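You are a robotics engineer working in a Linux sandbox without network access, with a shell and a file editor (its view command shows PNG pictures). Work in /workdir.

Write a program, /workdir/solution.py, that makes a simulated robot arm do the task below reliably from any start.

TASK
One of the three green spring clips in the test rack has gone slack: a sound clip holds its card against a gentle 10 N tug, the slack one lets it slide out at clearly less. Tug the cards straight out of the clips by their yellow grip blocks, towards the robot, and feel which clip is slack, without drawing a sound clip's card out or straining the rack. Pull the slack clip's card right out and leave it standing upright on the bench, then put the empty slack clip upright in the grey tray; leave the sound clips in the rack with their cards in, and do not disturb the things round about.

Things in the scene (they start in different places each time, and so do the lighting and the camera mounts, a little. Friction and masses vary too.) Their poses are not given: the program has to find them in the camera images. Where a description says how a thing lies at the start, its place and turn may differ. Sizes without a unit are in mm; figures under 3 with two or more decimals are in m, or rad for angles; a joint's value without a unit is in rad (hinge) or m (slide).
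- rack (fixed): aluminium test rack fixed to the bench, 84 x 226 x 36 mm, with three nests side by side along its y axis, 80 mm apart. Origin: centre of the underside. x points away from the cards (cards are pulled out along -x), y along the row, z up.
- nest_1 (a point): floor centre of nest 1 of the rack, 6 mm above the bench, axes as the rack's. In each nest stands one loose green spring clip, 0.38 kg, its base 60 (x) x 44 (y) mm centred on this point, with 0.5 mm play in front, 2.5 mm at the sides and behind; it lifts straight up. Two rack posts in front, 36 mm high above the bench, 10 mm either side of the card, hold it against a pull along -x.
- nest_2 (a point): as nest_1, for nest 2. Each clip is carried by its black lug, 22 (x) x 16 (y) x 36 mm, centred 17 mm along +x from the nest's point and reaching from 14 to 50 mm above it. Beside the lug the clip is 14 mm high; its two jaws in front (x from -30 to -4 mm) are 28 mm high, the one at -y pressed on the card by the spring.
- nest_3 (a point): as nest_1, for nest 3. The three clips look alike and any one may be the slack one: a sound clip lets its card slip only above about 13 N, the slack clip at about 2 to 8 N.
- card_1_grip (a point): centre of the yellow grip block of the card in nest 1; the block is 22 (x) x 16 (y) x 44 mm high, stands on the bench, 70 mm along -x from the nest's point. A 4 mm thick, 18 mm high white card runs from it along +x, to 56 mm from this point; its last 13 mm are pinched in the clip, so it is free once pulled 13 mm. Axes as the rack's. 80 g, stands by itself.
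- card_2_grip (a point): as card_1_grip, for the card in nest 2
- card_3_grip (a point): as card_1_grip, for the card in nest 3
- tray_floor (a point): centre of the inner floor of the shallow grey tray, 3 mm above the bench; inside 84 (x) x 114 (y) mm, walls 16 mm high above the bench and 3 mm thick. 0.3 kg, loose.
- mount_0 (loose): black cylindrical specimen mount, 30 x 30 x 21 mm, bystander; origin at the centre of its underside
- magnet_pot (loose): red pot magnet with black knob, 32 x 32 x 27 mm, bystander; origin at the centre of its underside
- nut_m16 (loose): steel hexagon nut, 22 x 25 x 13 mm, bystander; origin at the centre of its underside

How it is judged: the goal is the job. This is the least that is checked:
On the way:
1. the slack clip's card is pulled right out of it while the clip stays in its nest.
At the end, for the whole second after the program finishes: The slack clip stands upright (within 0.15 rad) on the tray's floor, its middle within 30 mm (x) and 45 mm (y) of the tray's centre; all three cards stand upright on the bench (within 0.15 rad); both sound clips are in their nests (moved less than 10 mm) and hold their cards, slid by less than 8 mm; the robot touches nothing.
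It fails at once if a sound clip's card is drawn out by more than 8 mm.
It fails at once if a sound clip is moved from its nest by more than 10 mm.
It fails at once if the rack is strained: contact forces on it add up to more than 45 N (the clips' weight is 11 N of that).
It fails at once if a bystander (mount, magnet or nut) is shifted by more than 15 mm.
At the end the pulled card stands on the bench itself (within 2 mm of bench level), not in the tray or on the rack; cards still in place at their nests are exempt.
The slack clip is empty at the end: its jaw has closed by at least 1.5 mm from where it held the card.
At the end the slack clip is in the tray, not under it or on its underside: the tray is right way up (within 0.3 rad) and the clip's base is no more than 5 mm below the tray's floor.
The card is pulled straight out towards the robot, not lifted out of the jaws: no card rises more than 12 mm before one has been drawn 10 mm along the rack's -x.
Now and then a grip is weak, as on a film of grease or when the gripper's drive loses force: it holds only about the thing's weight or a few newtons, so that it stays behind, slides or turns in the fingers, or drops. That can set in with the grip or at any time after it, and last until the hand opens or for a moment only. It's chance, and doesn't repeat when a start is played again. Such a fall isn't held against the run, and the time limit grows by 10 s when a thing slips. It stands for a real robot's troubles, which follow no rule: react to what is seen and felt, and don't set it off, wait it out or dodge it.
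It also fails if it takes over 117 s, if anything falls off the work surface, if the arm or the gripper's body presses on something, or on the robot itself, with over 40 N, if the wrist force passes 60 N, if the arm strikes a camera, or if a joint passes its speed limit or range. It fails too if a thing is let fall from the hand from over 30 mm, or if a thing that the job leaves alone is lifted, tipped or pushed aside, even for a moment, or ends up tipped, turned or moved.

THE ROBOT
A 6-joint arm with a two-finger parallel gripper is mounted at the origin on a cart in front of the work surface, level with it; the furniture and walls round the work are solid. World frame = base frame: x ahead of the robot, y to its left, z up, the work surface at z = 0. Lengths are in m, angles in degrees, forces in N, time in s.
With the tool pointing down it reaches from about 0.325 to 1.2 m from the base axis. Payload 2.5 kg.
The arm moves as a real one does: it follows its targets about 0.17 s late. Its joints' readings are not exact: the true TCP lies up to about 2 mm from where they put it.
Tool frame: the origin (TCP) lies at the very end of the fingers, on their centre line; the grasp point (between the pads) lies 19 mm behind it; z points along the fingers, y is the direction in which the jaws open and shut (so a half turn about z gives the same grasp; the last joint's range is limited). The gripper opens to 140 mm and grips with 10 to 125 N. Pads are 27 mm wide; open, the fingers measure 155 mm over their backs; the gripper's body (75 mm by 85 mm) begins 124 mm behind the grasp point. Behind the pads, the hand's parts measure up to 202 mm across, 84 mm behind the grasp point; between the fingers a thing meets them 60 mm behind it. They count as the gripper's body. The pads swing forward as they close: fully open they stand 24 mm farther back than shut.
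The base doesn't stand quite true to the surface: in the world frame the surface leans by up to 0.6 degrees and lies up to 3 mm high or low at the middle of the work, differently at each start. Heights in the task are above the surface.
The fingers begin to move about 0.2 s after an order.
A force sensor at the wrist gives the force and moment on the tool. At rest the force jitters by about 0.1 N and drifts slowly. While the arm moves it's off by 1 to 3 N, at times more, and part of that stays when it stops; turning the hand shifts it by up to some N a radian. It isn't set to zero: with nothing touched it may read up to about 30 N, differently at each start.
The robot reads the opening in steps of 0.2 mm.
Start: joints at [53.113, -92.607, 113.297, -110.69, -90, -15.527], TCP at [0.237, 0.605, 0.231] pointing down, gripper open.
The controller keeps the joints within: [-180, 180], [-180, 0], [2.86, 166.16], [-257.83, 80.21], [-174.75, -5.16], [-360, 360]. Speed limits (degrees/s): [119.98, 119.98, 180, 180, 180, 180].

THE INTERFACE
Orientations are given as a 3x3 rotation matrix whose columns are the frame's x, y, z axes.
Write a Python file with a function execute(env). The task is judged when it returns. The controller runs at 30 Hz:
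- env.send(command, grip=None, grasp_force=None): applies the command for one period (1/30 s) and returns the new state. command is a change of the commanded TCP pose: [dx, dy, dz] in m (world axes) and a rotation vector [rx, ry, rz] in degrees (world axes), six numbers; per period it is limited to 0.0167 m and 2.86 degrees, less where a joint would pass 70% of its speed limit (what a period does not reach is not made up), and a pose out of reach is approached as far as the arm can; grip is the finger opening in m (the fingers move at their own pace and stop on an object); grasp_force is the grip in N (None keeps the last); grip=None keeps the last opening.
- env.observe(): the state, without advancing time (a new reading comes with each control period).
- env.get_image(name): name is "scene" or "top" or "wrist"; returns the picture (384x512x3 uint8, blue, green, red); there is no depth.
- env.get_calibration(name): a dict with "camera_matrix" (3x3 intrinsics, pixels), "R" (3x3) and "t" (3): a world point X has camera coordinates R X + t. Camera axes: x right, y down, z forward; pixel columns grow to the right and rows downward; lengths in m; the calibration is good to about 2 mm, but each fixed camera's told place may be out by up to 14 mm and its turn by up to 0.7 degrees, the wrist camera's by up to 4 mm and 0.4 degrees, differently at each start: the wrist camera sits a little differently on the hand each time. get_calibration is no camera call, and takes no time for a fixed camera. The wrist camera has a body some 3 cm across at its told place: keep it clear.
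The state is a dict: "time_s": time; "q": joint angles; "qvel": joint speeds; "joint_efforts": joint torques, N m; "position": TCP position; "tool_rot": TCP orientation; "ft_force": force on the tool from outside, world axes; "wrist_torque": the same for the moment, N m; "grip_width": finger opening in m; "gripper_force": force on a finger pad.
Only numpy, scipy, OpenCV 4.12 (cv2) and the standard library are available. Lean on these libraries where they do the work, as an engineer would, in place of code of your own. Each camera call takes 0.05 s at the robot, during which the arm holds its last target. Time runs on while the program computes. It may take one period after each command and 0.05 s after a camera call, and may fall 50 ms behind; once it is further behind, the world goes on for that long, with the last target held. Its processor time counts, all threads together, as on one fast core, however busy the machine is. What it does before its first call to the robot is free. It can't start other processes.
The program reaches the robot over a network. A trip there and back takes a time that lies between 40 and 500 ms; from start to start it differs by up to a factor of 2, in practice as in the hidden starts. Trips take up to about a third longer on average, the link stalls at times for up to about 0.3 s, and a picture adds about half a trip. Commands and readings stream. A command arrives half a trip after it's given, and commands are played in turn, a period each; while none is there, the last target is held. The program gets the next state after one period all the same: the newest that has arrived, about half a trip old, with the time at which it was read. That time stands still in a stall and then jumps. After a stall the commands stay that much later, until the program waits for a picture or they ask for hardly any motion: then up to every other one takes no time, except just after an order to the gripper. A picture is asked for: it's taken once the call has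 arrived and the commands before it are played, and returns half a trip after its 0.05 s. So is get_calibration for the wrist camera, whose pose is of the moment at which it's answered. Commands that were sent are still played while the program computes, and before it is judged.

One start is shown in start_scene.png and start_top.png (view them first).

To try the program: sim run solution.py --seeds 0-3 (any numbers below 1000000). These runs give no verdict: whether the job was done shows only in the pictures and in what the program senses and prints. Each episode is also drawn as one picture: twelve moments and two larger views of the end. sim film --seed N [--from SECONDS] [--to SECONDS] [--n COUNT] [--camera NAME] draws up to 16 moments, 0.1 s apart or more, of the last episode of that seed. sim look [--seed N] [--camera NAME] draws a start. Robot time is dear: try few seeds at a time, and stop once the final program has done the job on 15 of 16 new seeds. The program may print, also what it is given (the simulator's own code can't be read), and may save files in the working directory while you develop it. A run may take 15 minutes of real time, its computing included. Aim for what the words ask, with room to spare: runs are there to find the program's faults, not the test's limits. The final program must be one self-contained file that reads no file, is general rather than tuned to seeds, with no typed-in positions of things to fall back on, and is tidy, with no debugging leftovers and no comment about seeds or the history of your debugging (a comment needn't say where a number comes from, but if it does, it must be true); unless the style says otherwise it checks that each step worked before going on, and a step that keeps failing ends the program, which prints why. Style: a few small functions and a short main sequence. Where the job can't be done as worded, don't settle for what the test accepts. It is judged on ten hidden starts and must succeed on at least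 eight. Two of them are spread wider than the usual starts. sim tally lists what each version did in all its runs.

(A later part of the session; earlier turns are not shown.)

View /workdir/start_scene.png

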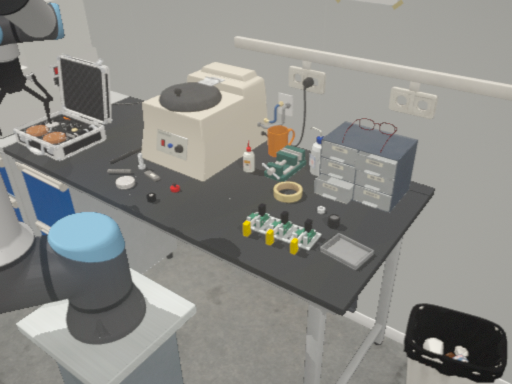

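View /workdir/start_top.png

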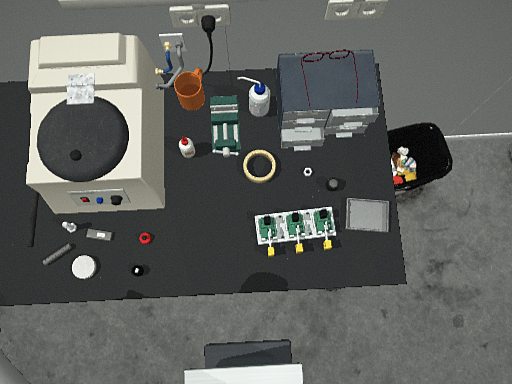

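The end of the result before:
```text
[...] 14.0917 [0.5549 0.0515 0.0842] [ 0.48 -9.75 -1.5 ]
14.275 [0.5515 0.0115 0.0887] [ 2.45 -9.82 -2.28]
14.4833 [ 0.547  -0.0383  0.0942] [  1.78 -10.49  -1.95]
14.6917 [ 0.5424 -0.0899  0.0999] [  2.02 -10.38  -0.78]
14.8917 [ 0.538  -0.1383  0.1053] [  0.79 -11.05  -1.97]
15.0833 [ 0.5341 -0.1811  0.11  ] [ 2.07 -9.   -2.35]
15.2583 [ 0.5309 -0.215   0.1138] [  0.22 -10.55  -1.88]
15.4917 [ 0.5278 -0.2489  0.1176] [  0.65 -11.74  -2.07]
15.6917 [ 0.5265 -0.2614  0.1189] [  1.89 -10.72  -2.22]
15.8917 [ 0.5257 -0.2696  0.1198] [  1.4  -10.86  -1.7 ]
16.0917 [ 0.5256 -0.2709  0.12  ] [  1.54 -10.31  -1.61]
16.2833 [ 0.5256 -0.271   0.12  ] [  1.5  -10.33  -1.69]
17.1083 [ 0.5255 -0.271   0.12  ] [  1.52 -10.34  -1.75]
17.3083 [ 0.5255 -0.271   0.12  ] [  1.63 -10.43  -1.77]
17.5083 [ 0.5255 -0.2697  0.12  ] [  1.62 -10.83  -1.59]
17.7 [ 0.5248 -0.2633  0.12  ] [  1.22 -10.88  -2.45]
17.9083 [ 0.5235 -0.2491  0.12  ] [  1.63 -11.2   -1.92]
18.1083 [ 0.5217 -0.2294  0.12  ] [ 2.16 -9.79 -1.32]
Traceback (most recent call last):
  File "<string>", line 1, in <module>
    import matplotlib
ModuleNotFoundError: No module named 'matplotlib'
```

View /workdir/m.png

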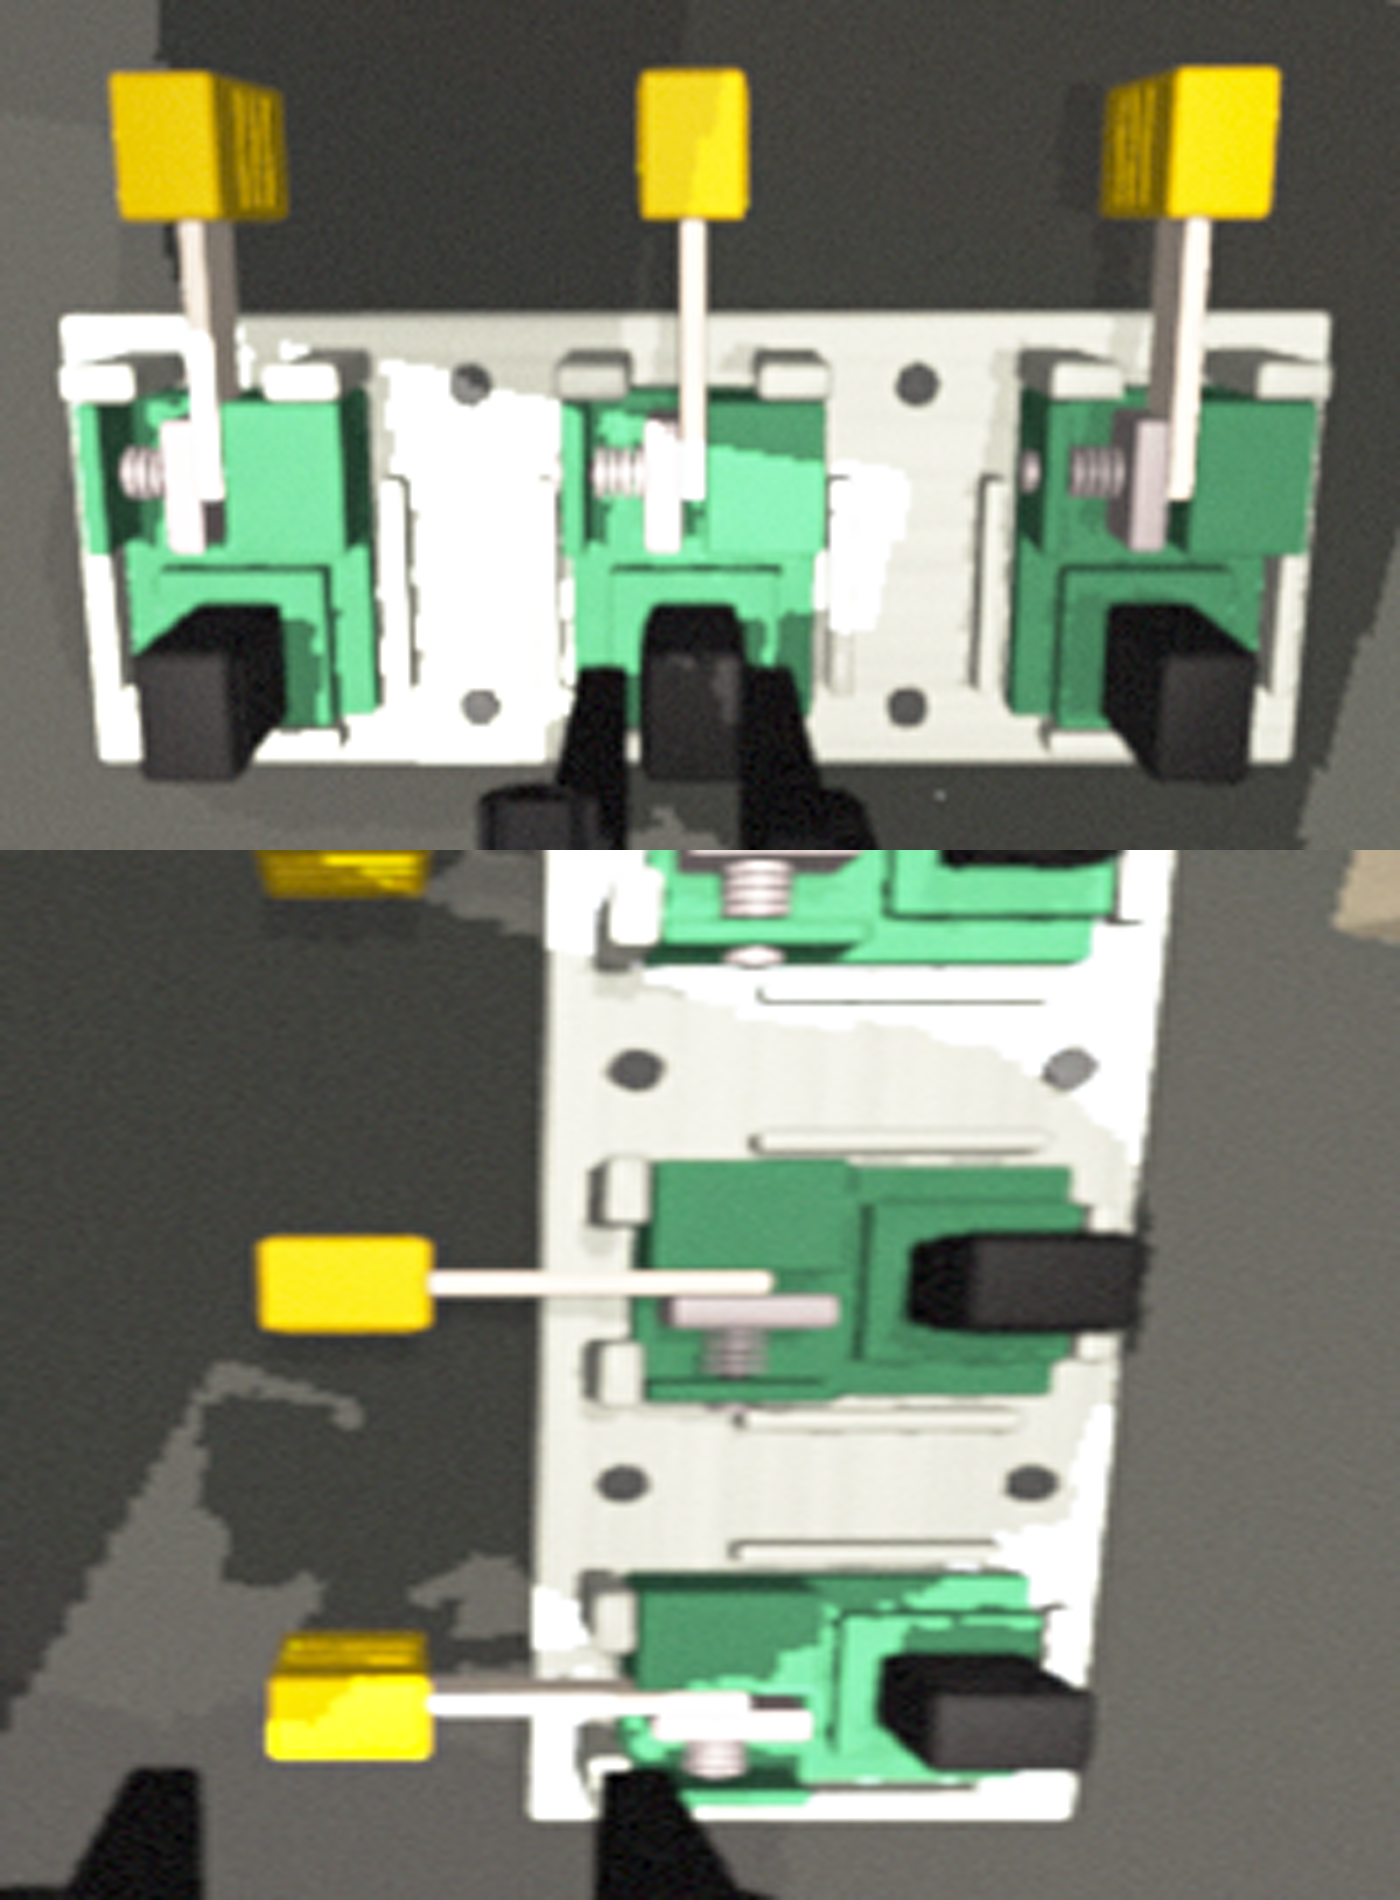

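```bash
cd /workdir; cat > base.py <<'E'
import itertools
from dataclasses import dataclass

import cv2
import numpy as np
from scipy.optimize import least_squares
from scipy.spatial.transform import Rotation

RATE = 30
UP = np.array([0.0, 0.0, 1.0])
PITCH = 0.080
BLOCK = np.array(list(itertools.product((-0.011, 0.011), (-0.008, 0.008), (0.0, 0.044))))
CAMERA_AHEAD = 0.080
class Failure(Exception): pass

@dataclass
class Pose:
    p: np.ndarray
    yaw: float
    @property
    def rot(self):
        return Rotation.from_euler("z", self.yaw).as_matrix()
    def at(self, x=0.0, y=0.0, z=0.0):
        return self.p + self.rot @ [x, y, z]

@dataclass
class View:
    image: np.ndarray
    K: np.ndarray
    R: np.ndarray
    t: np.ndarray
    def corrected(self, mount):
        turn = Rotation.from_rotvec(mount[3:]).as_matrix()
        return View(self.image, self.K, turn @ self.R, turn @ self.t + mount[:3])
    def project(self, points):
        rays = (points @ self.R.T + self.t) @ self.K.T
        return rays[..., :2] / rays[..., 2:]
    def on_level(self, pixel, z):
        eye = -self.R.T @ self.t
        ray = self.R.T @ np.linalg.solve(self.K, [*pixel, 1.0])
        return eye + ray * (z - eye[2]) / ray[2]

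class Arm:
    def __init__(self, env):
        self.env = env
        self.state = env.observe()
        self.p = np.array(self.state["position"])
        rot = self.state["tool_rot"]
        self.yaw = np.arctan2(rot[1][0], rot[0][0]) - np.pi
        self.mount = np.zeros(6)
    def step(self, shift=(0, 0, 0), turn=0.0, **grip):
        self.state = self.env.send([*shift, 0, 0, np.degrees(turn)], **grip)
        self.p = self.p + shift
        self.yaw += turn
    def glide(self, p, yaw=None, speed=0.25):
        shift, turn = p - self.p, 0.0 if yaw is None else yaw - self.yaw
        seconds = 1.5 * max(np.linalg.norm(shift) / speed, abs(turn) / 1.2, 0.2)
        u = np.linspace(0, 1, int(seconds * RATE) + 2)
        for share in np.diff(u * u * (3 - 2 * u)):
            self.step(shift * share, turn * share)
    def settle(self):
        for i in range(3 * RATE):
            self.step()
            if np.linalg.norm(self.state["position"] - self.p) < 0.0004 and np.abs(self.state["qvel"]).max() < 0.5:
                return
        raise Failure("the arm does not reach its target")
    def move(self,*a,**k):
        self.glide(*a,**k); self.settle()
    def look(self, name="wrist"):
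        image = self.env.get_image(name)
        c = self.env.get_calibration(name)
        return View(image, *(np.array(c[k]) for k in ("camera_matrix", "R", "t")))

def outline(points):
    m = cv2.moments(cv2.convexHull(np.float32(points)))
    return np.array([m["m10"], m["m01"]]) / m["m00"], m["m00"]

def yellow_blobs(view):
    image = cv2.resize(view.image, None, fx=3, fy=3).astype(np.int16)
    b, g, r = image.transpose(2, 0, 1)
    mask = (np.minimum(g, r) - b > 45) & (g > 0.65 * r)
    contours, _ = cv2.findContours(np.uint8(mask), cv2.RETR_EXTERNAL, cv2.CHAIN_APPROX_SIMPLE)
    return [outline((c[:, 0] - 1) / 3) for c in contours if cv2.contourArea(c) > 150]

def block_outline(view, block):
    return outline(view.project(BLOCK @ block.rot.T + block.p))

def find_row(view):
    spots = []
    for pixel, area in yellow_blobs(view):
        p = view.on_level(pixel, 0.022) * [1, 1, 0]
        if 0.5 < area / block_outline(view, Pose(p, 0.0))[1] < 1.7:
            spots.append(p)
    def misfit(t):
        a, b, c = t
        return np.linalg.norm(a + c - 2 * b) + abs(np.linalg.norm(c - a) - 2 * PITCH)
    best = min(itertools.combinations(sorted(spots, key=lambda p: p[1]), 3), key=misfit, default=None)
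    if best is None or misfit(best) > 0.02: raise Failure("no row")
    along = best[2] - best[0]
    return Pose(np.mean(best, axis=0), np.arctan2(-along[0], along[1]))

def fit_row(views):
    seen = []
    for view in views:
        row = find_row(view)
        blobs = [pixel for pixel, _ in yellow_blobs(view)]
        for n in (-1, 0, 1):
            guess = block_outline(view, Pose(row.at(y=n * PITCH), row.yaw))[0]
            seen.append((view, n, min(blobs, key=lambda b: np.linalg.norm(b - guess))))
    def residuals(v):
        fit, mount = Pose(v[:3], v[3]), v[4:]
        px = [block_outline(view.corrected(mount), Pose(fit.at(y=n * PITCH), fit.yaw))[0] - pixel for view, n, pixel in seen]
        return np.r_[np.ravel(px) / 0.3, mount[:3] / 0.002, mount[3:] / 0.004, v[2] / 0.003]
    from scipy.optimize import approx_fprime
    r = least_squares(residuals, np.r_[row.p, row.yaw, np.zeros(6)], jac=lambda v: approx_fprime(v, residuals, 1e-4), max_nfev=6)
    print('fit',r.x,np.abs(r.fun).max())
    return Pose(r.x[:3], r.x[3]), r.x[4:]

def survey(arm):
    row = find_row(arm.look("top"))
    arm.step(grip=0.06)
    arm.move(row.at(0, -0.05, 0.19), row.yaw - np.pi / 2)
    side = arm.look()
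    row = find_row(side)
    arm.step(grip=0.036)
    arm.move(row.at(0.04, 0, 0.08), row.yaw)
    front=arm.look()
    cv2.imwrite('d/s.png',np.hstack([side.image,front.image]))
    row, arm.mount = fit_row([side, front])
    return row
E
cat base.py > probe.py; cat >> probe.py <<'E'
np.set_printoptions(precision=4,suppress=True,linewidth=150)
def execute(env):
    arm=Arm(env); row=survey(arm); print(arm.state['time_s'])
    for n in (-1,0,1):
        b=Pose(row.at(y=n*PITCH),row.yaw)
        arm.glide(b.at(z=.065),b.yaw); arm.move(b.at(z=.010),speed=.1)
        for i in range(10): arm.step()
        F0=arm.state['ft_force'].copy();T0=arm.state['wrist_torque'].copy(); p0=arm.p.copy()
        def log(tag):
            s=arm.state; print(tag,'%.2f'%s['time_s'],((arm.p-p0)@b.rot*1e3).round(2),((s['position']-p0)@b.rot*1e3).round(2),((s['ft_force']-F0)@b.rot).round(2),((s['wrist_torque']-T0)@b.rot).round(2),'%.4f %.1f'%(s['grip_width'],s['gripper_force']))
        arm.step(grip=0.0,grasp_force=40)
        for i in range(45):
            arm.step()
            if i%4==0: log('c')
        cv2.imwrite(f'd/g{n+1}.png',arm.look().image)
        for i in range(200):
            arm.step(b.rot@[-.0008/30,0,0])
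            if i%8==0: log('p')
            if (arm.state['ft_force']-F0)@b.rot[:,0]>9: break
        for i in range(30):
            arm.step()
            if i%5==0: log('h')
        arm.step(grip=.036)
        for i in range(30):
            arm.step()
            if i%5==0: log('o')
        arm.glide(arm.p+UP*.055,speed=.1)
E
sim run probe.py --seeds 2; python3 -c "
import cv2,numpy as np
r=lambda k:cv2.imread(f'd/{k}.png')
cv2.imwrite('m.png',cv2.resize(np.vstack([r('s'),np.hstack([r('g0'),r('g2')])]),None,fx=1.5,fy=1.5,interpolation=cv2.INTER_CUBIC))"
```

View /workdir/m.png

```text
seed 2: ran (41.89 s, 0.52 s of it while the program computed)
  peaks (forces smoothed over 0.04 s; joint_speed as a share of its limit): {'wrist_N': 15.55, 'joint_speed': 0.35}
  printed:
    fit [ 0.4968  0.0315 -0.0005 -0.1202  0.0001  0.0017  0.0006 -0.0019  0.0038  0.0009] 1.4391728569588245
    7.95
    c 10.94 [0. 0. 0.] [-0.02  0.02  0.  ] [-0.02  0.08  0.06] [-0.01  0.01 -0.  ] 0.0360 0.0
    c 11.07 [0. 0. 0.] [ 0.03 -0.01  0.03] [0.09 0.08 0.06] [-0.01 -0.    0.  ] 0.0360 0.0
    c 11.21 [0. 0. 0.] [0.07 0.01 0.03] [ 0.07 -0.01  0.13] [ 0.01  0.01 -0.01] 0.0360 0.0
    c 11.34 [0. 0. 0.] [ 0.03 -0.02  0.03] [-6.13 -1.06 18.56] [ 0.02  2.   -0.04] 0.0147 40.5
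    c 11.47 [0. 0. 0.] [ 0.11 -0.05  0.14] [-1.73 -0.07  4.43] [ 0.05  0.66 -0.01] 0.0147 39.0
    c 11.60 [0. 0. 0.] [ 0.12 -0.05  0.15] [-1.7   0.06  4.42] [ 0.05  0.64 -0.01] 0.0147 39.0
    c 11.74 [0. 0. 0.] [ 0.13 -0.05  0.14] [-1.72  0.06  4.42] [0.05 0.65 0.01] 0.0147 39.0
    c 11.88 [0. 0. 0.] [ 0.16 -0.08  0.17] [-1.56  0.11  4.43] [ 0.05  0.64 -0.  ] 0.0147 39.0
    c 12.01 [0. 0. 0.] [ 0.15 -0.07  0.16] [-1.62  0.05  4.46] [ 0.05  0.65 -0.01] 0.0147 39.0
    c 12.14 [0. 0. 0.] [ 0.14 -0.06  0.16] [-1.61  0.08  4.34] [ 0.05  0.64 -0.01] 0.0147 39.0
    c 12.28 [0. 0. 0.] [ 0.15 -0.05  0.15] [-1.67  0.02  4.42] [ 0.05  0.64 -0.  ] 0.0147 39.0
    c 12.41 [0. 0. 0.] [ 0.16 -0.07  0.17] [-1.71  0.1   4.34] [ 0.05  0.65 -0.  ] 0.0147 39.0
    p 12.88 [-0.03 -0.    0.  ] [ 0.13 -0.07  0.14] [-1.58  0.04  4.36] [ 0.05  0.65 -0.  ] 0.0147 39.0
    p 13.15 [-0.24 -0.    0.  ] [ 0.14 -0.08  0.17] [-0.99  0.1   3.78] [0.05 0.46 0.  ] 0.0147 39.0
    p 13.42 [-0.45 -0.    0.  ] [ 0.08 -0.05  0.18] [1.35 0.05 0.77] [ 0.04 -0.41  0.01] 0.0147 38.8
    p 13.68 [-0.67 -0.    0.  ] [-0.08 -0.03  0.2 ] [ 2.42  0.22 -0.24] [ 0.09 -0.8   0.03] 0.0147 38.9
    p 13.95 [-0.88 -0.    0.  ] [-0.31 -0.05  0.18] [ 2.18  0.28 -0.01] [ 0.08 -0.74  0.01] 0.0147 38.9
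    p 14.22 [-1.09 -0.    0.  ] [-0.53 -0.05  0.2 ] [ 2.24  0.31 -0.07] [ 0.09 -0.75  0.02] 0.0147 38.9
    p 14.48 [-1.31 -0.    0.  ] [-0.73 -0.04  0.2 ] [2.12 0.31 0.07] [ 0.08 -0.74  0.02] 0.0147 38.9
    p 14.75 [-1.52 -0.    0.  ] [-0.93 -0.02  0.2 ] [2.36 0.29 0.14] [ 0.08 -0.75  0.02] 0.0147 38.9
    p 15.02 [-1.73 -0.    0.  ] [-1.17 -0.03  0.17] [2.14 0.34 0.02] [ 0.1  -0.75  0.02] 0.0147 38.9
    p 15.28 [-1.95 -0.    0.  ] [-1.34 -0.03  0.2 ] [2.03 0.44 0.17] [ 0.1  -0.74  0.01] 0.0147 38.9
    p 15.55 [-2.16 -0.    0.  ] [-1.57 -0.07  0.21] [2.17 0.49 0.18] [ 0.1  -0.74  0.01] 0.0147 38.9
    p 15.82 [-2.37 -0.    0.  ] [-1.77 -0.03  0.21] [2.22 0.52 0.19] [ 0.11 -0.76  0.02] 0.0147 38.9
    p 16.08 [-2.59 -0.    0.  ] [-2.01 -0.04  0.2 ] [2.04 0.53 0.24] [ 0.1  -0.74  0.02] 0.0147 38.9
    p 16.35 [-2.8 -0.   0. ] [-2.18 -0.03  0.22] [2.3  0.51 0.28] [ 0.11 -0.73  0.02] 0.0147 38.9
    p 16.62 [-3.01 -0.    0.  ] [-2.43 -0.03  0.18] [2.04 0.5  0.05] [ 0.12 -0.73  0.02] 0.0147 38.9
    p 16.79 [-3.23 -0.    0.  ] [-2.57 -0.05  0.19] [2.21 0.4  0.15] [ 0.13 -0.74  0.01] 0.0147 38.9
    p 17.15 [-3.44 -0.    0.  ] [-2.84 -0.04  0.17] [2.08 0.52 0.13] [ 0.11 -0.74  0.01] 0.0147 38.9
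    p 17.41 [-3.65 -0.    0.  ] [-3.05 -0.04  0.19] [2.07 0.6  0.1 ] [ 0.13 -0.74  0.02] 0.0147 38.9
    p 17.68 [-3.87 -0.    0.  ] [-3.3  -0.02  0.17] [ 2.11  0.41 -0.02] [ 0.13 -0.73  0.01] 0.0147 38.9
    p 17.95 [-4.08 -0.    0.  ] [-3.48 -0.06  0.21] [2.06 0.41 0.08] [ 0.15 -0.74  0.02] 0.0147 38.9
    p 18.21 [-4.29 -0.    0.  ] [-3.66 -0.04  0.21] [2.19 0.43 0.17] [ 0.15 -0.73  0.02] 0.0147 38.9
    p 18.48 [-4.51 -0.    0.  ] [-3.9  -0.02  0.21] [2.19 0.58 0.18] [ 0.14 -0.73  0.02] 0.0147 38.9
    p 18.74 [-4.72 -0.    0.  ] [-4.12 -0.05  0.19] [2.19 0.69 0.27] [ 0.15 -0.72  0.02] 0.0147 38.9
    p 18.97 [-4.93 -0.    0.  ] [-4.3  -0.03  0.19] [2.15 0.72 0.17] [ 0.15 -0.73  0.02] 0.0147 38.9
    p 19.28 [-5.15 -0.    0.  ] [-4.49 -0.04  0.2 ] [2.   0.68 0.21] [ 0.15 -0.72  0.02] 0.0147 38.9
    h 19.55 [-5.33 -0.    0.  ] [-4.76 -0.02  0.19] [2.14 0.61 0.17] [ 0.15 -0.72  0.02] 0.0147 38.9
    h 19.72 [-5.33 -0.    0.  ] [-4.91 -0.03  0.18] [2.17 0.48 0.28] [ 0.16 -0.71  0.03] 0.0147 38.9
    h 19.88 [-5.33 -0.    0.  ] [-4.98 -0.02  0.19] [1.98 0.65 0.29] [ 0.16 -0.72  0.02] 0.0147 38.9
    h 20.05 [-5.33 -0.    0.  ] [-5.02 -0.01  0.18] [2.21 0.54 0.17] [ 0.17 -0.74  0.02] 0.0147 38.9
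    h 20.22 [-5.33 -0.    0.  ] [-5.   -0.05  0.2 ] [2.05 0.58 0.23] [ 0.16 -0.73  0.02] 0.0147 38.9
    h 20.38 [-5.33 -0.    0.  ] [-5.02 -0.03  0.18] [2.05 0.56 0.14] [ 0.16 -0.74  0.02] 0.0147 38.9
    o 20.58 [-5.33 -0.    0.  ] [-4.99 -0.03  0.2 ] [2.15 0.62 0.14] [ 0.16 -0.75  0.02] 0.0147 38.9
    o 20.75 [-5.33 -0.    0.  ] [-4.99 -0.04  0.22] [2.09 0.64 0.11] [ 0.15 -0.74  0.02] 0.0147 38.9
    o 20.92 [-5.33 -0.    0.  ] [-5.07  0.01  0.16] [0.08 0.16 0.08] [-0.01  0.01 -0.01] 0.0185 0.0
    o 21.08 [-5.33 -0.    0.  ] [-5.32  0.01  0.01] [ 0.08  0.34 -0.03] [-0.  0. -0.] 0.0360 0.0
    o 21.25 [-5.33 -0.    0.  ] [-5.29 -0.02  0.03] [ 0.07  0.24 -0.03] [0.   0.   0.01] 0.0360 0.0
    o 21.42 [-5.33 -0.    0.  ] [-5.3   0.01  0.02] [ 0.13  0.34 -0.03] [ 0. -0.  0.] 0.0360 0.0
    c 24.62 [0. 0. 0.] [0.02 0.04 0.02] [-0.06 -0.04  0.01] [-0.01 -0.    0.01] 0.0360 0.0
    c 24.75 [0. 0. 0.] [0.02 0.02 0.01] [-0.11 -0.06 -0.01] [0.   0.01 0.01] 0.0360 0.0
    c 24.88 [0. 0. 0.] [ 0.03 -0.01  0.02] [-0.   -0.04  0.06] [0.01 0.   0.  ] 0.0360 0.0
    c 25.02 [0. 0. 0.] [ 0.02 -0.    0.02] [-10.52  -0.57  24.36] [0.11 3.53 0.05] 0.0147 40.5
    c 25.14 [0. 0. 0.] [0.08 0.   0.14] [-3.17 -0.11  6.25] [0.06 1.06 0.07] 0.0147 38.8
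    c 25.28 [0. 0. 0.] [ 0.11 -0.01  0.15] [-3.19 -0.25  6.24] [0.05 1.04 0.07] 0.0147 38.8
    c 25.42 [0. 0. 0.] [ 0.13 -0.03  0.16] [-3.17 -0.26  6.1 ] [0.05 1.04 0.06] 0.0147 38.8
    c 25.55 [0. 0. 0.] [ 0.11 -0.01  0.16] [-3.31 -0.27  6.1 ] [0.05 1.03 0.06] 0.0147 38.8
    c 25.68 [0. 0. 0.] [ 0.12 -0.01  0.18] [-3.19 -0.18  6.06] [0.06 1.04 0.07] 0.0147 38.8
    c 25.82 [0. 0. 0.] [ 0.11 -0.    0.16] [-3.15 -0.2   6.04] [0.05 1.04 0.06] 0.0147 38.8
    c 25.95 [0. 0. 0.] [ 0.11 -0.01  0.16] [-3.14 -0.12  6.06] [0.06 1.04 0.06] 0.0147 38.8
    c 26.08 [0. 0. 0.] [ 0.11 -0.01  0.16] [-3.18 -0.3   6.21] [0.04 1.05 0.07] 0.0147 38.8
    p 26.57 [-0.03 -0.    0.  ] [ 0.13 -0.01  0.17] [-3.06 -0.17  6.13] [0.06 1.04 0.06] 0.0147 38.8
    p 26.84 [-0.24 -0.    0.  ] [ 0.11 -0.04  0.17] [-2.56 -0.31  5.37] [0.06 0.85 0.08] 0.0147 38.8
    p 27.11 [-0.45 -0.    0.  ] [ 0.06 -0.04  0.18] [ 0.77 -0.23  1.19] [ 0.04 -0.29  0.08] 0.0147 38.8
    p 27.38 [-0.67 -0.    0.  ] [-0.06 -0.01  0.2 ] [ 1.87  0.27 -0.12] [ 0.22 -0.71  0.02] 0.0147 38.8
    p 27.64 [-0.88 -0.    0.  ] [-0.27  0.03  0.2 ] [ 2.33  0.38 -0.35] [ 0.25 -0.8  -0.  ] 0.0147 38.8
    p 27.90 [-1.09 -0.    0.  ] [-0.41  0.    0.23] [ 4.28  0.5  -2.36] [ 0.3  -1.44  0.03] 0.0147 38.8
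    p 28.18 [-1.31 -0.    0.  ] [-0.53  0.01  0.25] [ 5.97  0.57 -3.9 ] [ 0.29 -1.93  0.09] 0.0147 38.9
    p 28.44 [-1.52 -0.    0.  ] [-0.6   0.    0.28] [ 8.42  0.74 -6.28] [ 0.32 -2.74  0.11] 0.0147 38.9
    h 28.54 [-1.57 -0.    0.  ] [-0.61 -0.01  0.31] [ 9.69  0.8  -7.28] [ 0.34 -3.1   0.12] 0.0147 38.9
    h 28.71 [-1.57 -0.    0.  ] [-0.6   0.01  0.38] [11.41  0.72 -8.56] [ 0.39 -3.62  0.11] 0.0147 38.9
    h 28.88 [-1.57 -0.    0.  ] [-0.63 -0.01  0.39] [12.1   0.92 -9.34] [ 0.4  -3.86  0.12] 0.0147 38.9
    h 29.04 [-1.57 -0.    0.  ] [-0.63  0.01  0.42] [12.23  0.9  -9.39] [ 0.41 -3.91  0.13] 0.0147 38.9
    h 29.21 [-1.57 -0.    0.  ] [-0.63 -0.    0.41] [12.29  0.92 -9.45] [ 0.4  -3.91  0.12] 0.0147 38.9
    h 29.38 [-1.57 -0.    0.  ] [-0.63  0.01  0.41] [12.27  0.96 -9.37] [ 0.41 -3.91  0.13] 0.0147 38.9
    o 29.57 [-1.57 -0.    0.  ] [-0.63 -0.02  0.41] [12.28  0.83 -9.51] [ 0.4  -3.92  0.13] 0.0147 38.9
    o 29.74 [-1.57 -0.    0.  ] [-0.64 -0.    0.4 ] [12.27  0.91 -9.47] [ 0.4  -3.92  0.13] 0.0147 38.9
    o 29.91 [-1.57 -0.    0.  ] [-0.89 -0.03  0.32] [-0.38  0.06 -0.37] [ 0.05  0.01 -0.01] 0.0206 0.0
    o 30.07 [-1.57 -0.    0.  ] [-1.53 -0.02  0.02] [-0.08 -0.17 -0.09] [0.01 0.   0.  ] 0.0360 0.0
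    o 30.24 [-1.57 -0.    0.  ] [-1.56  0.01  0.02] [ 0.   -0.16  0.02] [0.01 0.   0.01] 0.0360 0.0
    o 30.40 [-1.57 -0.    0.  ] [-1.55  0.03  0.03] [-0.04 -0.18 -0.08] [-0.    0.    0.01] 0.0360 0.0
    c 33.64 [0. 0. 0.] [-0.01 -0.02  0.  ] [ 0.19  0.09 -0.02] [-0.    0.   -0.01] 0.0360 0.0
    c 33.77 [0. 0. 0.] [0.   0.   0.02] [ 0.15 -0.05  0.16] [ 0.  0. -0.] 0.0360 0.0
    c 33.91 [0. 0. 0.] [0.02 0.02 0.03] [ 0.12 -0.14  0.02] [ 0.01  0.01 -0.  ] 0.0360 0.0
    c 34.04 [0. 0. 0.] [ 0.05 -0.01  0.04] [-9.69 -1.82 23.44] [-0.26  3.38  0.03] 0.0147 40.6
    c 34.17 [0. 0. 0.] [0.14 0.03 0.17] [-2.63 -0.44  5.76] [-0.06  0.97  0.05] 0.0147 38.8
    c 34.31 [0. 0. 0.] [0.11 0.01 0.17] [-2.74 -0.42  5.69] [-0.06  0.96  0.04] 0.0147 38.8
    c 34.44 [0. 0. 0.] [0.1  0.01 0.14] [-2.76 -0.4   5.78] [-0.06  0.97  0.05] 0.0147 38.8
    c 34.47 [0. 0. 0.] [0.09 0.05 0.15] [-2.65 -0.4   5.85] [-0.07  0.98  0.05] 0.0147 38.8
    c 34.71 [0. 0. 0.] [0.11 0.04 0.16] [-2.74 -0.5   5.83] [-0.05  0.97  0.05] 0.0147 38.8
    c 34.84 [0. 0. 0.] [0.1  0.   0.15] [-2.69 -0.45  5.84] [-0.05  0.97  0.05] 0.0147 38.8
    c 34.98 [0. 0. 0.] [ 0.12 -0.01  0.16] [-2.71 -0.43  5.88] [-0.05  0.97  0.06] 0.0147 38.8
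    c 35.11 [0. 0. 0.] [ 0.12 -0.    0.16] [-2.64 -0.39  5.76] [-0.06  0.96  0.05] 0.0147 38.8
    p 35.58 [-0.03 -0.    0.  ] [0.11 0.02 0.16] [-2.7  -0.39  5.81] [-0.06  0.98  0.04] 0.0147 38.8
    p 35.85 [-0.24 -0.    0.  ] [0.1  0.01 0.17] [-2.12 -0.44  5.23] [-0.04  0.79  0.05] 0.0147 38.8
    p 36.12 [-0.45 -0.    0.  ] [0.05 0.   0.17] [1.11 0.1  1.27] [ 0.07 -0.31  0.06] 0.0147 38.8
    p 36.38 [-0.67 -0.    0.  ] [-0.08  0.05  0.21] [ 2.18  0.73 -0.13] [ 0.29 -0.69  0.02] 0.0147 38.8
    p 36.65 [-0.88 -0.    0.  ] [-0.27  0.04  0.2 ] [ 2.43  0.55 -0.44] [ 0.29 -0.79 -0.01] 0.0147 38.8
    p 36.92 [-1.09 -0.    0.  ] [-0.44  0.05  0.19] [ 4.49  0.73 -2.39] [ 0.32 -1.41  0.03] 0.0147 38.8
    p 37.18 [-1.31 -0.    0.  ] [-0.53  0.04  0.23] [ 6.15  0.74 -3.84] [ 0.35 -1.87  0.07] 0.0147 38.9
    p 37.44 [-1.52 -0.    0.  ] [-0.55  0.03  0.33] [ 8.34  0.9  -6.02] [ 0.37 -2.61  0.11] 0.0147 38.9
    h 37.55 [-1.57 -0.    0.  ] [-0.65  0.02  0.3 ] [ 9.57  1.09 -7.1 ] [ 0.41 -2.99  0.1 ] 0.0147 38.9
    h 37.72 [-1.57 -0.    0.  ] [-0.65  0.02  0.36] [10.99  1.12 -8.27] [ 0.43 -3.43  0.11] 0.0147 38.9
    h 37.88 [-1.57 -0.    0.  ] [-0.65  0.04  0.39] [11.75  1.15 -8.8 ] [ 0.46 -3.66  0.13] 0.0147 38.9
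    h 38.05 [-1.57 -0.    0.  ] [-0.62  0.01  0.41] [12.03  1.17 -9.12] [ 0.45 -3.72  0.11] 0.0147 38.9
    h 38.22 [-1.57 -0.    0.  ] [-0.66  0.01  0.38] [11.97  1.06 -9.14] [ 0.45 -3.73  0.13] 0.0147 38.9
    h 38.38 [-1.57 -0.    0.  ] [-0.63  0.    0.4 ] [12.    1.15 -9.12] [ 0.46 -3.71  0.11] 0.0147 38.9
    o 38.58 [-1.57 -0.    0.  ] [-0.62  0.01  0.41] [12.02  1.17 -8.96] [ 0.47 -3.73  0.12] 0.0147 38.9
    o 38.75 [-1.57 -0.    0.  ] [-0.64  0.02  0.38] [12.06  1.15 -9.14] [ 0.45 -3.72  0.12] 0.0147 38.9
    o 38.92 [-1.57 -0.    0.  ] [-0.99  0.02  0.26] [ 0.07 -0.1  -0.21] [ 0.    0.03 -0.01] 0.0224 0.0
    o 39.08 [-1.57 -0.    0.  ] [-1.53  0.    0.02] [ 0.27  0.16 -0.07] [ 0.    0.01 -0.01] 0.0360 0.0
    o 39.25 [-1.57 -0.    0.  ] [-1.54  0.01  0.02] [ 0.31  0.06 -0.01] [-0.   -0.01 -0.01] 0.0360 0.0
    o 39.42 [-1.57 -0.    0.  ] [-1.53  0.01  0.03] [ 0.25  0.15 -0.05] [-0.01 -0.   -0.01] 0.0360 0.0
seed 2 drawn, picture: /workdir/pics/film_4_2.png
1 run
```

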